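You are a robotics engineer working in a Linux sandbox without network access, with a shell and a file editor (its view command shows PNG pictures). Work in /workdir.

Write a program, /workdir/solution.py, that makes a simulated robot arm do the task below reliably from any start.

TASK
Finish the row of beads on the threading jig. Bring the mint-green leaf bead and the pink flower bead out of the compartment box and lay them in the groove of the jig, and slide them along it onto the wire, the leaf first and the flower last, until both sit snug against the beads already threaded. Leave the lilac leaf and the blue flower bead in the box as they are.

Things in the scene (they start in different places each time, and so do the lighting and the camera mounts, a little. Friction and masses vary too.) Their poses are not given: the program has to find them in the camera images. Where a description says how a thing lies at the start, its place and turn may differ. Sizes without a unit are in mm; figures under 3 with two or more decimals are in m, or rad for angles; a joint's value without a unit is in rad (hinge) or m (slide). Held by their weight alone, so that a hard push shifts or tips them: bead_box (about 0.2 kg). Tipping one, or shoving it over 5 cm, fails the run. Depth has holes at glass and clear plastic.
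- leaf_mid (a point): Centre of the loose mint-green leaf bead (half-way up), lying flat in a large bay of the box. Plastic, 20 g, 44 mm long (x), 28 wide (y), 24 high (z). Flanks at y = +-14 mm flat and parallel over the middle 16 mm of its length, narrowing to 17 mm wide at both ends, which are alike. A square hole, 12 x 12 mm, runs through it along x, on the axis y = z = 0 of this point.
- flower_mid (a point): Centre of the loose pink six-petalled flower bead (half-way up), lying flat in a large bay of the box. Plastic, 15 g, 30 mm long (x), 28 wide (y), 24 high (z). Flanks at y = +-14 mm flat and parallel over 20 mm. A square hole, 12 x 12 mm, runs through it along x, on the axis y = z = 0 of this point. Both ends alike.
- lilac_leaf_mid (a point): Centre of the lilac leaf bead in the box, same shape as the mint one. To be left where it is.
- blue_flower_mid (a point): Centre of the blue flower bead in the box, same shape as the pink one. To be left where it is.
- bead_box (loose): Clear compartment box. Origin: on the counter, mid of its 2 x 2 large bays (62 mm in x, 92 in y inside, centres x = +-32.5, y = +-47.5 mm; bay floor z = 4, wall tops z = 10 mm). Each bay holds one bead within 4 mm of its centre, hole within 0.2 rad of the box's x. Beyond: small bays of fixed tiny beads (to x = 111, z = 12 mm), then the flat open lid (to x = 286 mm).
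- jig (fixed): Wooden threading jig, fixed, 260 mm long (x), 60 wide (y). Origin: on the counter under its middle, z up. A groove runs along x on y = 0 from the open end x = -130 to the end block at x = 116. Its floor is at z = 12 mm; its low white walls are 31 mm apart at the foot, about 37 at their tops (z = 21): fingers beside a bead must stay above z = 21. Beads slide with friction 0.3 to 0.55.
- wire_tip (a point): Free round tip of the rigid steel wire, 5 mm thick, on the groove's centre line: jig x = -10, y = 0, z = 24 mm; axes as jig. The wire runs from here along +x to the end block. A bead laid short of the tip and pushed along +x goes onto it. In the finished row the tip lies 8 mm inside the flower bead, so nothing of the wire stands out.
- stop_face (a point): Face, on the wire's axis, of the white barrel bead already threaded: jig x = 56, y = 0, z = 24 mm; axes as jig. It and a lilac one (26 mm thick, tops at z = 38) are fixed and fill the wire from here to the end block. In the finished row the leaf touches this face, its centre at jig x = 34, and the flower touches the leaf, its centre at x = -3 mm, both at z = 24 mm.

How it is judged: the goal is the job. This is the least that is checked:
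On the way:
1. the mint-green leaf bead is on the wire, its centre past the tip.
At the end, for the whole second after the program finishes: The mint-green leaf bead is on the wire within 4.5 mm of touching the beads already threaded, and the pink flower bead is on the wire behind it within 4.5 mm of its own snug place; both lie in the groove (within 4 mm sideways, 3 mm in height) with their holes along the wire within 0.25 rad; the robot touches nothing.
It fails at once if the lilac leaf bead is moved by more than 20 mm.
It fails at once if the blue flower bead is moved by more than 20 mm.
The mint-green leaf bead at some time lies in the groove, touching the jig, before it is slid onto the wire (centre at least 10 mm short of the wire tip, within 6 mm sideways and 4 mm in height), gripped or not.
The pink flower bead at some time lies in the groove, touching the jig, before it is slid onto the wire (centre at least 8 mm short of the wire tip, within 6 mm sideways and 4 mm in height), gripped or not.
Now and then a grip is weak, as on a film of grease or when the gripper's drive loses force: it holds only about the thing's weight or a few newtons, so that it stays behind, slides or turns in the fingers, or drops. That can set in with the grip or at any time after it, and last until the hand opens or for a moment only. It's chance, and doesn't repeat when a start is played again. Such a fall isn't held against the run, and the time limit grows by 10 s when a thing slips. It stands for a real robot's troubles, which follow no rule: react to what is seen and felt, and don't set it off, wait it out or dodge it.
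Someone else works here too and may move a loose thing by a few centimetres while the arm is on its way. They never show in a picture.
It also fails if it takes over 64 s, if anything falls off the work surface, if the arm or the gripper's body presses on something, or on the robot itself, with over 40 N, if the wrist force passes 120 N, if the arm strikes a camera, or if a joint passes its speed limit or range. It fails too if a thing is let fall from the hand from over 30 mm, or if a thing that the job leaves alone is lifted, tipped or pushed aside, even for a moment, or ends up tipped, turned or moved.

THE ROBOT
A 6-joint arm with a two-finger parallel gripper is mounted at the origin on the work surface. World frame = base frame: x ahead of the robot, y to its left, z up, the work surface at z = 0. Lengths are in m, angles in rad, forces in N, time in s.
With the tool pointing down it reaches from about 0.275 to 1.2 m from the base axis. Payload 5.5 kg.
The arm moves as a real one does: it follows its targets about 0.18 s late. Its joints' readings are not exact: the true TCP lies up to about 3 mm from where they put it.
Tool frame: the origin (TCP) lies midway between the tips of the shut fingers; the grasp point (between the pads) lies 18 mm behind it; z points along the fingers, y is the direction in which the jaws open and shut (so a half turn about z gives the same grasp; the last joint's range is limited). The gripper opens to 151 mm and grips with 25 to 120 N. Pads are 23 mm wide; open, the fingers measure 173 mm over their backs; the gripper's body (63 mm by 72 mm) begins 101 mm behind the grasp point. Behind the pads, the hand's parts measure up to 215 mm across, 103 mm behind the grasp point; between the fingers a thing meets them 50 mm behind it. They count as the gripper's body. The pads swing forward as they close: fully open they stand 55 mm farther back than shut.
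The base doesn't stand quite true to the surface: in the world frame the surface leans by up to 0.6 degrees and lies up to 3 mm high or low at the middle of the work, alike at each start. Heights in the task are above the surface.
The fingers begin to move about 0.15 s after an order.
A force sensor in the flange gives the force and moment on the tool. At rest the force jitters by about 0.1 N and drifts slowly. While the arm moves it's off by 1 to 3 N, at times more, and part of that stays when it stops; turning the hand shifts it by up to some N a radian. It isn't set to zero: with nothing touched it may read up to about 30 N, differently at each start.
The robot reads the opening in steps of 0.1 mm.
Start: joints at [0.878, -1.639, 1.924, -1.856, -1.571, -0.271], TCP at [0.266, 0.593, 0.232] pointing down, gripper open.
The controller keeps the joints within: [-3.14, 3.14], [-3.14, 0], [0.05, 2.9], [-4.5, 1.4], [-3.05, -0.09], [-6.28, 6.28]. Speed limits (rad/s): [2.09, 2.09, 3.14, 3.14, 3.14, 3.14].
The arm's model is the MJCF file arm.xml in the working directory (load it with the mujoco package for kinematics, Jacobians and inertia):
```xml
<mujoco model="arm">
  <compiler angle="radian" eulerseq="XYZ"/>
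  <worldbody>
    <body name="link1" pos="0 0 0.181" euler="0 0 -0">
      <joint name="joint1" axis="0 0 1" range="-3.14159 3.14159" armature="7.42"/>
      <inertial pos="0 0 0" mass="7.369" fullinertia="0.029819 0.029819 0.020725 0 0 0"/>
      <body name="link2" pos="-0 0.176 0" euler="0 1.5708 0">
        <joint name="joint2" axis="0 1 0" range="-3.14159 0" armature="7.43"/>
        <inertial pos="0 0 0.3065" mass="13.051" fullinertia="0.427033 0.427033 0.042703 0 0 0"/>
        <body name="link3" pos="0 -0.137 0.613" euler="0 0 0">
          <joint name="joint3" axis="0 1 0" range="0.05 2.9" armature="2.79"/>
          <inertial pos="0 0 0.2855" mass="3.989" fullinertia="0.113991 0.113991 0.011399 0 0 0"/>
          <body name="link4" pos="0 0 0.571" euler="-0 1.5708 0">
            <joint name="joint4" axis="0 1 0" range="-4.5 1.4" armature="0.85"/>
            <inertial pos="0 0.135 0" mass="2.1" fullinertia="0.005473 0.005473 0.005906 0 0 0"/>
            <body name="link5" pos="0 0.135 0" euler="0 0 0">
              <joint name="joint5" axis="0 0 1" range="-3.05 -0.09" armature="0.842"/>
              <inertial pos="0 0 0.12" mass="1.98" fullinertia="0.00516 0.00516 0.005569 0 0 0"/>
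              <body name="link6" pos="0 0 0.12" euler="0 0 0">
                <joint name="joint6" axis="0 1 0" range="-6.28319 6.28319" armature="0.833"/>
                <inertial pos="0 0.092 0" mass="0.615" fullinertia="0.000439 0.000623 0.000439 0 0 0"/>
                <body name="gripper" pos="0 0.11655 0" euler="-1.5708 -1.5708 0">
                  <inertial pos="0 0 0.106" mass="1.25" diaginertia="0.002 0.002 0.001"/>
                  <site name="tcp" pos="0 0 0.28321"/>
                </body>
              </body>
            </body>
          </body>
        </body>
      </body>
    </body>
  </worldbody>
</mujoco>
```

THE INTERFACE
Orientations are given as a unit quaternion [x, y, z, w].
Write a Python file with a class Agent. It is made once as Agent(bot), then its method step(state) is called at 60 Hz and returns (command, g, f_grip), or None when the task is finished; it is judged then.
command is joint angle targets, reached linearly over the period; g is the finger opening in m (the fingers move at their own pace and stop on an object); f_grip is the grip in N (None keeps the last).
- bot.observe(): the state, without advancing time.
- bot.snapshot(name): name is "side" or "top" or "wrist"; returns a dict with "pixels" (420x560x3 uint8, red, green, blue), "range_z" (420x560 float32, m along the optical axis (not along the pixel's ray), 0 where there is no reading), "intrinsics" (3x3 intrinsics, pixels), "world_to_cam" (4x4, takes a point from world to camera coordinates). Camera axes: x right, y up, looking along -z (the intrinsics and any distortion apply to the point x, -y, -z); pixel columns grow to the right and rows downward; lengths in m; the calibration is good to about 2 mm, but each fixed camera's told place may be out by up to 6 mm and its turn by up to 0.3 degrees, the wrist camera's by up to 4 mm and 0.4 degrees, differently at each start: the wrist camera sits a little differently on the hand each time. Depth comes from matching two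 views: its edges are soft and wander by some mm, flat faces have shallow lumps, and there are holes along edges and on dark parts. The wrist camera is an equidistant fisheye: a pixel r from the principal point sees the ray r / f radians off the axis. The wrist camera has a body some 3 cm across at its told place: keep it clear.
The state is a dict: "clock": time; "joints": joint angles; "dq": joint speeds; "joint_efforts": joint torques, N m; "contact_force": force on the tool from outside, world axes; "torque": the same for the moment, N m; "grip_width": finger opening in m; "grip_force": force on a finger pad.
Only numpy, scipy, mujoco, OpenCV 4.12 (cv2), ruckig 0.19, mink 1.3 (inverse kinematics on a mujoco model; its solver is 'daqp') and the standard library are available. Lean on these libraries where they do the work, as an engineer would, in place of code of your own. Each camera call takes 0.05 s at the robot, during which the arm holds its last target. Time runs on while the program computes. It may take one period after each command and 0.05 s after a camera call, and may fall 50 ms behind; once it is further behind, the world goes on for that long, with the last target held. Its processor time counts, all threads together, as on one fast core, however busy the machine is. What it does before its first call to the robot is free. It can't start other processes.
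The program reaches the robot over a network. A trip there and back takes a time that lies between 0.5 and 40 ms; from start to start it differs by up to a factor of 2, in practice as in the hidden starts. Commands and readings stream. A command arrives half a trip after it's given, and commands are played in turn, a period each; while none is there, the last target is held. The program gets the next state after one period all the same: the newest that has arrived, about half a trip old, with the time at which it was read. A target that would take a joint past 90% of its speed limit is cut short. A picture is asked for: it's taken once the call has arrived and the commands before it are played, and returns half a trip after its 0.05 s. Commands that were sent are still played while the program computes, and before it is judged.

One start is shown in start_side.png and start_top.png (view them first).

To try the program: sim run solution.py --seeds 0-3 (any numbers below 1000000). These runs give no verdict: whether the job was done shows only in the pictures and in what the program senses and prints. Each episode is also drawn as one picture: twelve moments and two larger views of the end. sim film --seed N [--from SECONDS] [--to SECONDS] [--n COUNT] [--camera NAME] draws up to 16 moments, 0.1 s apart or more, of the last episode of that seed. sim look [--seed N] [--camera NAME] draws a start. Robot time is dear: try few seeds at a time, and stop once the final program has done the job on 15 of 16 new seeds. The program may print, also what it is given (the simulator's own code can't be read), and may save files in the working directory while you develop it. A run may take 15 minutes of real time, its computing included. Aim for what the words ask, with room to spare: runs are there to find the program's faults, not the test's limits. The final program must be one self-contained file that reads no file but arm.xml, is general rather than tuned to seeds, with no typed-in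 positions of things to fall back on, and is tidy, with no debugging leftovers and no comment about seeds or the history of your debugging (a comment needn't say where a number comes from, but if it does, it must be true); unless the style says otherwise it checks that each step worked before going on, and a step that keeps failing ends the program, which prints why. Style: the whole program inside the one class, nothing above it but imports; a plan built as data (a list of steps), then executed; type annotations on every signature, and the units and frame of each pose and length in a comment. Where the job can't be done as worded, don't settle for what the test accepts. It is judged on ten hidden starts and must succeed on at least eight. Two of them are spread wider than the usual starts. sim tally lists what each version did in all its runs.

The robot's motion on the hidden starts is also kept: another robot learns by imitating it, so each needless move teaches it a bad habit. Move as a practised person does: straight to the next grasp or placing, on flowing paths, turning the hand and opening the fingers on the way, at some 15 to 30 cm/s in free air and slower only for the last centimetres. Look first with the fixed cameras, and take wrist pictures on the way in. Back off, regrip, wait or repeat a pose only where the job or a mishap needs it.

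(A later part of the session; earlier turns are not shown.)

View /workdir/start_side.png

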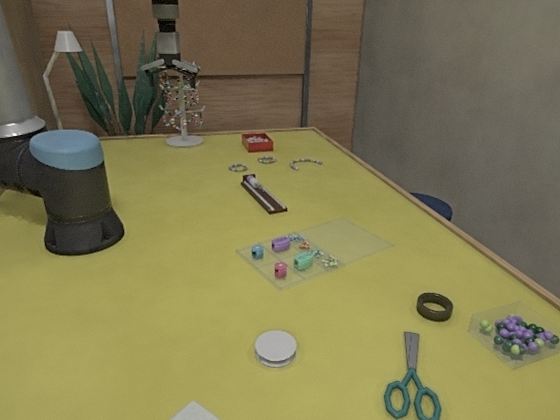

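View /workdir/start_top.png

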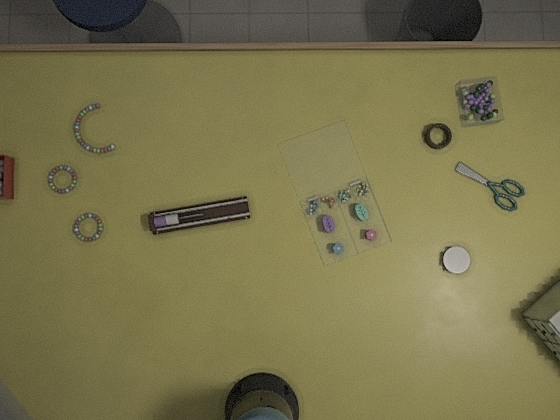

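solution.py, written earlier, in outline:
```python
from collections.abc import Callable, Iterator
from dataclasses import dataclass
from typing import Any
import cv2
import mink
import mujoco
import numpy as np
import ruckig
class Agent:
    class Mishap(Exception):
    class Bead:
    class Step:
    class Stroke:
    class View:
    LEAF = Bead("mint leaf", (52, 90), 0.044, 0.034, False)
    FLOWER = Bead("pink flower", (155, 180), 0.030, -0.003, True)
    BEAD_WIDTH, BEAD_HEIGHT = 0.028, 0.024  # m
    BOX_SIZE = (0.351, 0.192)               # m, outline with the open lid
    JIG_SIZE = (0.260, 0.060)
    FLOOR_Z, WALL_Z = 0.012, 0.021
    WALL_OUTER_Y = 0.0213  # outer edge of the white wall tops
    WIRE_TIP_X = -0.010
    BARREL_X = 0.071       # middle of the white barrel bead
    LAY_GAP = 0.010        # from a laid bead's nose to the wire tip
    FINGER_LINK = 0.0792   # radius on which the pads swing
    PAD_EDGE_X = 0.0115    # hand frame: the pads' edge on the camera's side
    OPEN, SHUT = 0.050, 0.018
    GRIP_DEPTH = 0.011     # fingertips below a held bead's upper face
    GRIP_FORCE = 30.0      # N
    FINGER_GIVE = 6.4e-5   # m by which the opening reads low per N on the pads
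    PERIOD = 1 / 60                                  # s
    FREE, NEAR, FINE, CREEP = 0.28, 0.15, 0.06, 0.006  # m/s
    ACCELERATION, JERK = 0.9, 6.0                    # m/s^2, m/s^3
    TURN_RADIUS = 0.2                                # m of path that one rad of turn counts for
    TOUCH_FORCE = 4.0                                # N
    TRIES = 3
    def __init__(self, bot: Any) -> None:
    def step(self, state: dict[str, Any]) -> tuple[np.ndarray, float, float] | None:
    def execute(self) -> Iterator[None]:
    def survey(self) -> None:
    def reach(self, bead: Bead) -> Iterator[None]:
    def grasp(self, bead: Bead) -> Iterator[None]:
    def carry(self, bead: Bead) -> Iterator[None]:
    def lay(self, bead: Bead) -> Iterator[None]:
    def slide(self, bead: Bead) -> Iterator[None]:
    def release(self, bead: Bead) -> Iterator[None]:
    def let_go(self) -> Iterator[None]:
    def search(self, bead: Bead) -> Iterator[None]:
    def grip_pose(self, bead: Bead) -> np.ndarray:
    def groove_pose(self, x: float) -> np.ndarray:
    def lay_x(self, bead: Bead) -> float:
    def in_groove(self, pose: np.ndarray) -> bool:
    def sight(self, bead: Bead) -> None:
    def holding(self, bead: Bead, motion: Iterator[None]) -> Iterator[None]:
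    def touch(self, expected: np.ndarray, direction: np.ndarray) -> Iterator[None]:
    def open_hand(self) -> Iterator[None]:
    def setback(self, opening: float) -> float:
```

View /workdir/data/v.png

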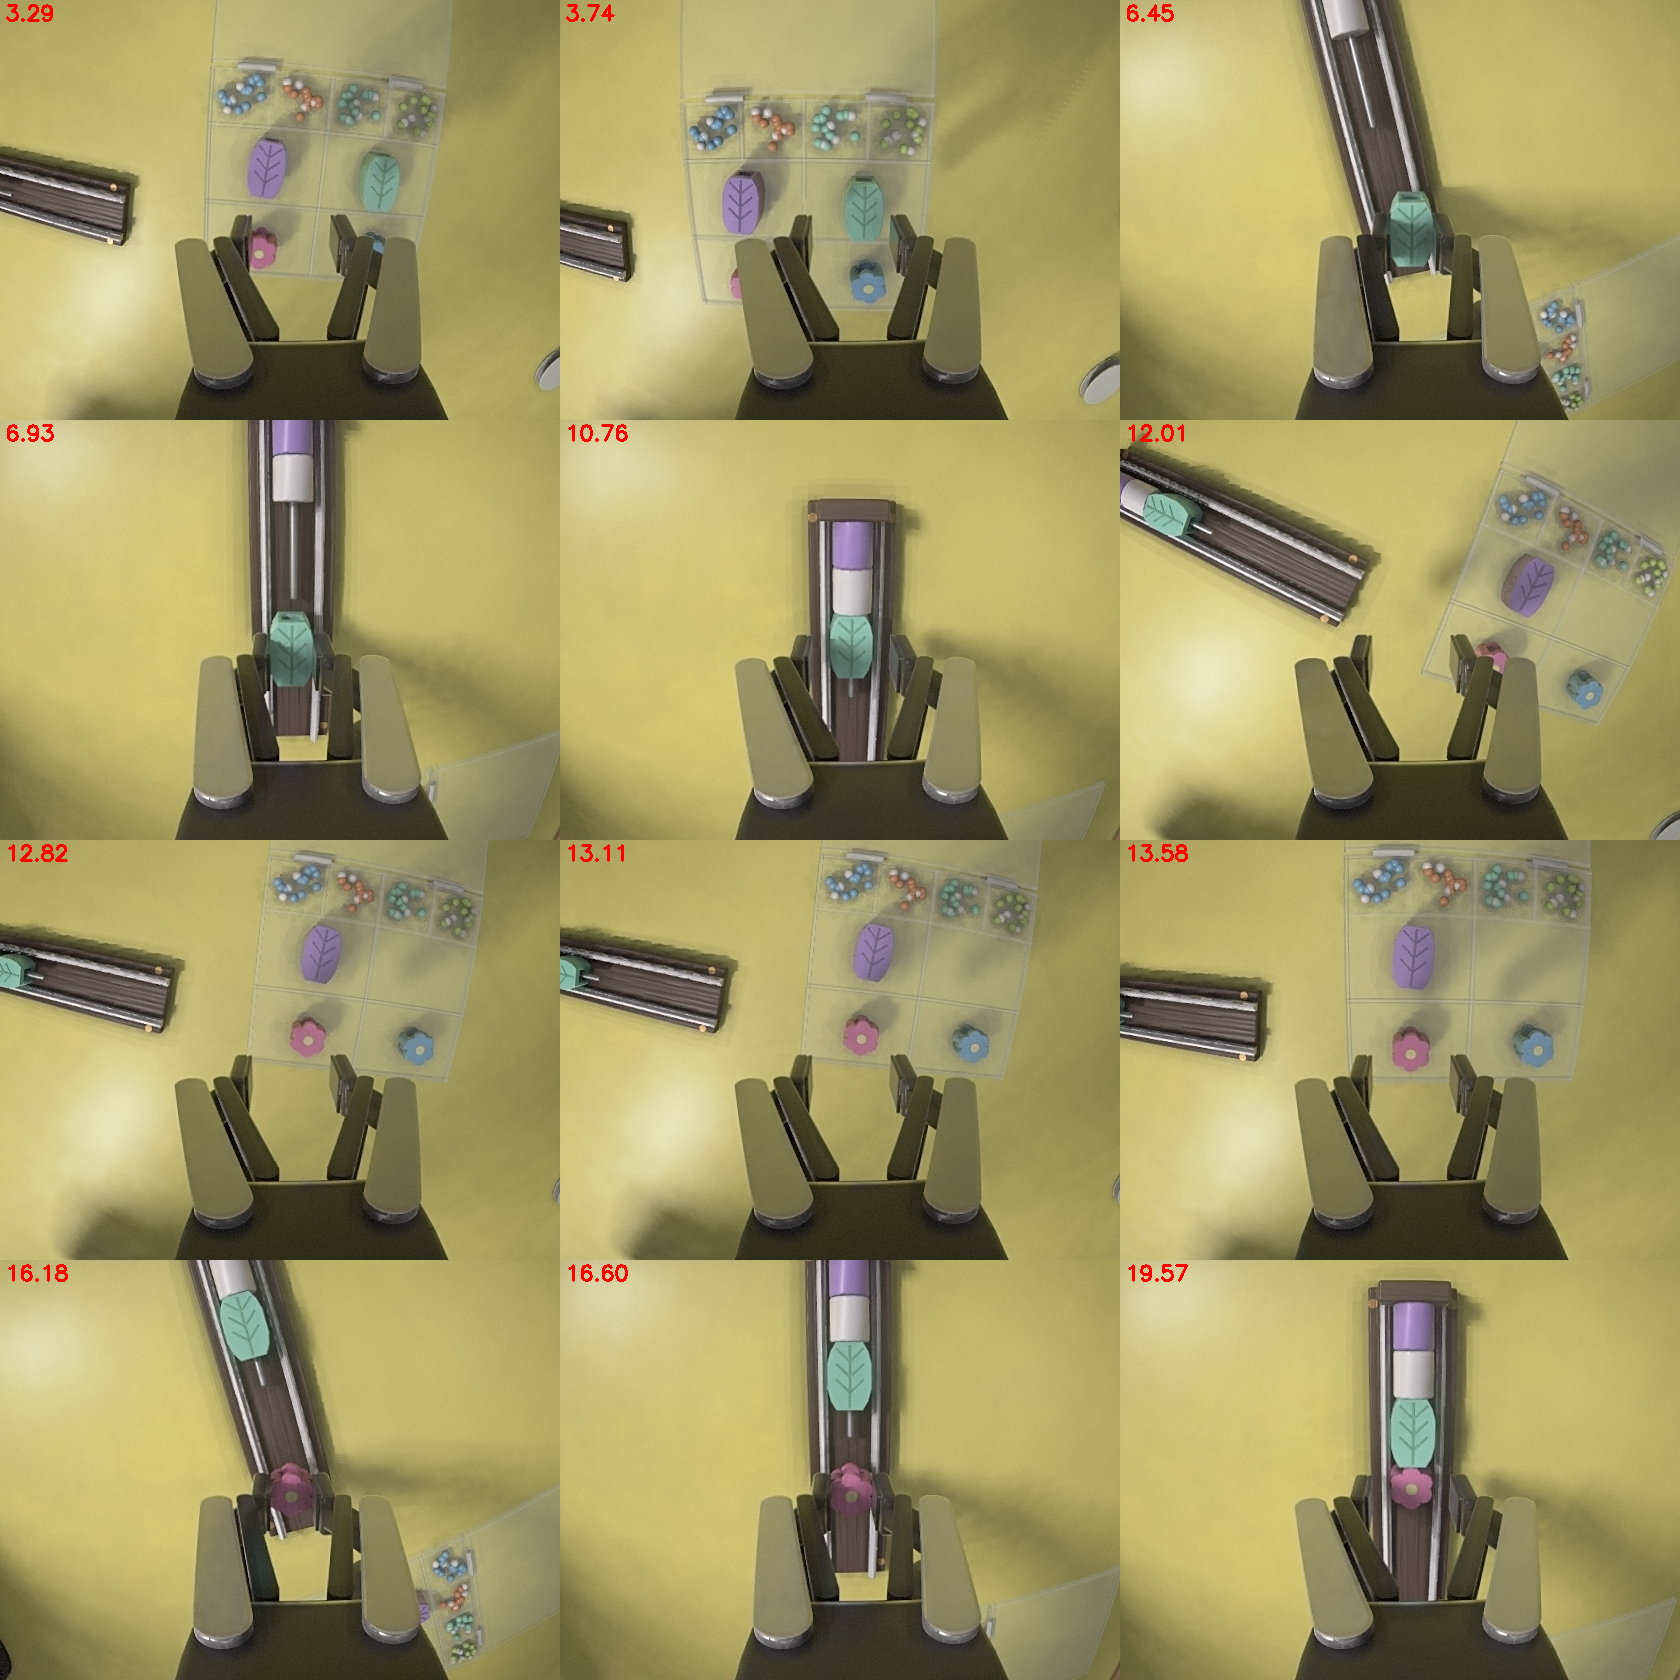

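```bash
cd /workdir; cat > dev/c.py <<'E'
import sys,pickle,time,numpy as np,cv2
sys.path.insert(0,'.');from solution import Agent
np.set_printoptions(suppress=True,precision=1,linewidth=250)
class B:
    def snapshot(s,n): return s.p
def load(i):
    log,pics=pickle.load(open(f'data/r{i}.pkl','rb'));b=B();a=Agent(b);b.p=pics[1];a.state=pics[1]['st'];a.goal=a.hand();a.camera_shift=a.find_camera_shift(a.look('wrist'));return a,b,pics
if __name__=='__main__':
  ims=[]
  for i,ts in((3,(7.27,18.17)),(2,(6.93,16.6))):
    a,b,pics=load(i)
    for t in ts:
        b.p=min(pics,key=lambda p:abs(p['st']['clock']-t));a.jig=b.p['jig'];v=a.look('wrist');j=a.refine_jig(v);h=a.hand_of(v)
        xs=np.arange(-.07,.11,.0002);ys=np.arange(-.035,.035,.0002)
        im=a.rectify(v,j,xs,ys,.021)
        k=a.LEAF if t<10 else a.FLOWER;pose,_=a.find_bead(v,k,h,.04);hd=a.to_frame(h,pose[:3])
        im2=a.rectify(v,h,np.arange(-.035,.035,.0002),ys,hd[2])
        for y in(-21.3,0,21.3): im[::6,int(round((y+35)/.2))]=(255,0,0)
        for y in(-14,0,14): im2[::6,int(round((y+35)/.2))]=(255,255,0)
        ims.append(np.vstack([im[::-1,::-1,::-1],im2[::-1,::-1,::-1]]))
        pr=a.rectify(v,j,np.arange(-.005,.05,.001),np.arange(.012,.0261,.0005),.021)[...,2].mean(0);print(pr.round())
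        pr=a.rectify(v,j,np.arange(-.005,.05,.001),-np.arange(.012,.0261,.0005),.021)[...,2].mean(0);print(pr.round());print()
  cv2.imwrite('data/v.png',np.hstack(ims))
E
python dev/c.py
```

View /workdir/data/v.png

```text
[ 42.  40.  32.  23.  21.  49. 105. 129. 121.  99.  93. 109. 140. 164. 169. 165. 163. 155. 118.  69.  41.  42.  44.  46.  47.  48.  51.  52.  51.]
[ 37.  35.  33.  31.  33.  47.  88. 130. 143. 133. 128. 127. 133. 143. 149. 144. 135. 119.  95.  53.  31.  35.  40.  43.  44.  46.  49.  50.  48.]

[118. 115. 109.  95.  85.  88. 109. 119. 108.  88.  87. 105. 131. 152. 154. 152. 151. 143. 109.  64.  40.  41.  43.  45.  46.  47.  49.  50.  50.]
[109. 106. 100.  89.  76.  67.  68.  72.  84.  95.  99.  99. 102. 118. 139. 140. 130. 110.  80.  51.  36.  39.  41.  42.  42.  43.  46.  47.  45.]

[ 48.  47.  47.  46.  48.  70. 109. 127. 115.  97.  93. 118. 167. 207. 219. 215. 206. 188. 143.  90.  68.  68.  64.  63.  65.  68.  71.  71.  69.]
[ 47.  49.  52.  53.  53.  70. 124. 172. 186. 184. 183. 183. 185. 189. 180. 163. 148. 125.  97.  63.  45.  45.  47.  48.  48.  48.  51.  59.  67.]

[125. 122. 117. 108. 101.  99. 109. 113. 107.  96.  92. 107. 151. 190. 206. 203. 196. 182. 138.  86.  69.  67.  64.  63.  64.  67.  69.  69.  69.]
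[126. 124. 120. 112. 101.  90.  91.  97. 100.  99.  97.  97. 100. 110. 122. 119. 114. 101.  86.  63.  50.  49.  50.  50.  50.  50.  51.  54.  57.]

[ WARN:0@2.034] global loadsave.cpp:1063 imwrite_ Unsupported depth image for selected encoder is fallbacked to CV_8U.
```

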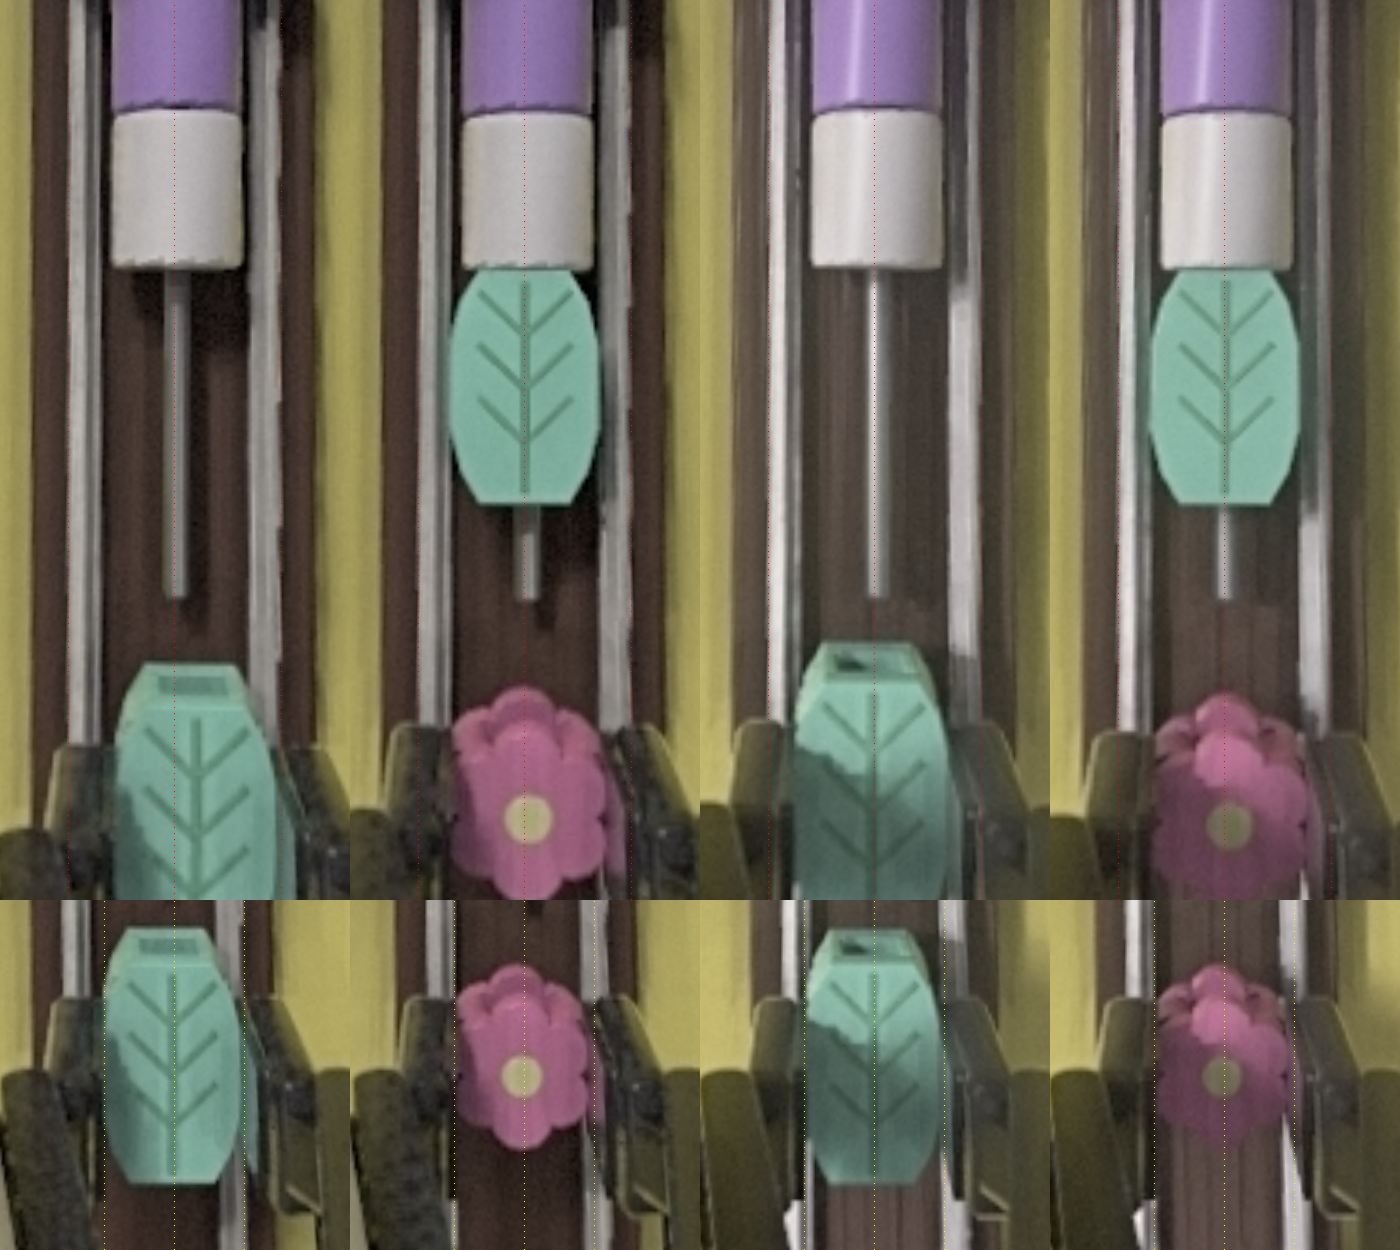

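```bash
cd /workdir; cat > dev/d.py <<'E'
from c import *
for i,ts in((3,(6.8,7.27,17.74,18.17)),(2,(6.45,6.93,16.18,16.6))):
    a,b,pics=load(i)
    for t in ts:
        b.p=min(pics,key=lambda p:abs(p['st']['clock']-t));v=a.look('wrist');h=a.hand_of(v)
        k=a.LEAF if t<10 else a.FLOWER;pose,_=a.find_bead(v,k,h,.04);hd=a.to_frame(h,pose[:3])
        xs=np.arange(-.03,.03,.0002);ys=np.arange(-.014,.01401,.0002)
        im=a.rectify(v,h,xs+hd[0],ys,hd[2]);hsv=cv2.cvtColor(im.astype('u1'),cv2.COLOR_RGB2HSV)
        m=cv2.inRange(hsv,(k.hues[0],30,40),(k.hues[1],255,255))>0
        X,Y=np.meshgrid(xs,ys,indexing='ij')
        rear=Y[m&(X<-k.length*.3)].mean()
        if k is a.LEAF:
            g=im[abs(xs)<.018,:,1].mean(0);g=g-cv2.GaussianBlur(g,(0,0),8).ravel();tr=ys[np.argmin(g*(abs(ys)<.004))];tx=0
        else:
            d=(hsv[...,0]>15)&(hsv[...,0]<40)&(np.hypot(X,Y)<.008);tr=Y[d].mean();tx=X[d].mean()
        print(i,t,'blob %.2f rear %.2f truth %.2f dx %.2f  rear edge %.2f'%(hd[1]*1e3,rear*1e3,tr*1e3,tx*1e3,(X[m&(abs(Y)<.003)].min()+k.length/2)*1e3))
E
python dev/d.py
```

```text
3 6.8 blob -0.46 rear -0.74 truth 0.00 dx 0.00  rear edge -1.00
3 7.27 blob -0.39 rear -0.35 truth 0.00 dx 0.00  rear edge -1.40
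3 17.74 blob -1.23 rear -0.63 truth 0.52 dx -1.02  rear edge -1.60
3 18.17 blob -1.26 rear -0.18 truth 0.41 dx -0.82  rear edge -1.80
2 6.45 blob 0.47 rear 0.98 truth 0.00 dx 0.00  rear edge -1.00
2 6.93 blob 0.04 rear 0.49 truth -0.20 dx 0.00  rear edge -0.20
2 16.18 blob -0.25 rear 0.56 truth 0.30 dx -0.80  rear edge -0.80
2 16.6 blob -0.71 rear -0.08 truth 0.41 dx -0.84  rear edge -1.00
```

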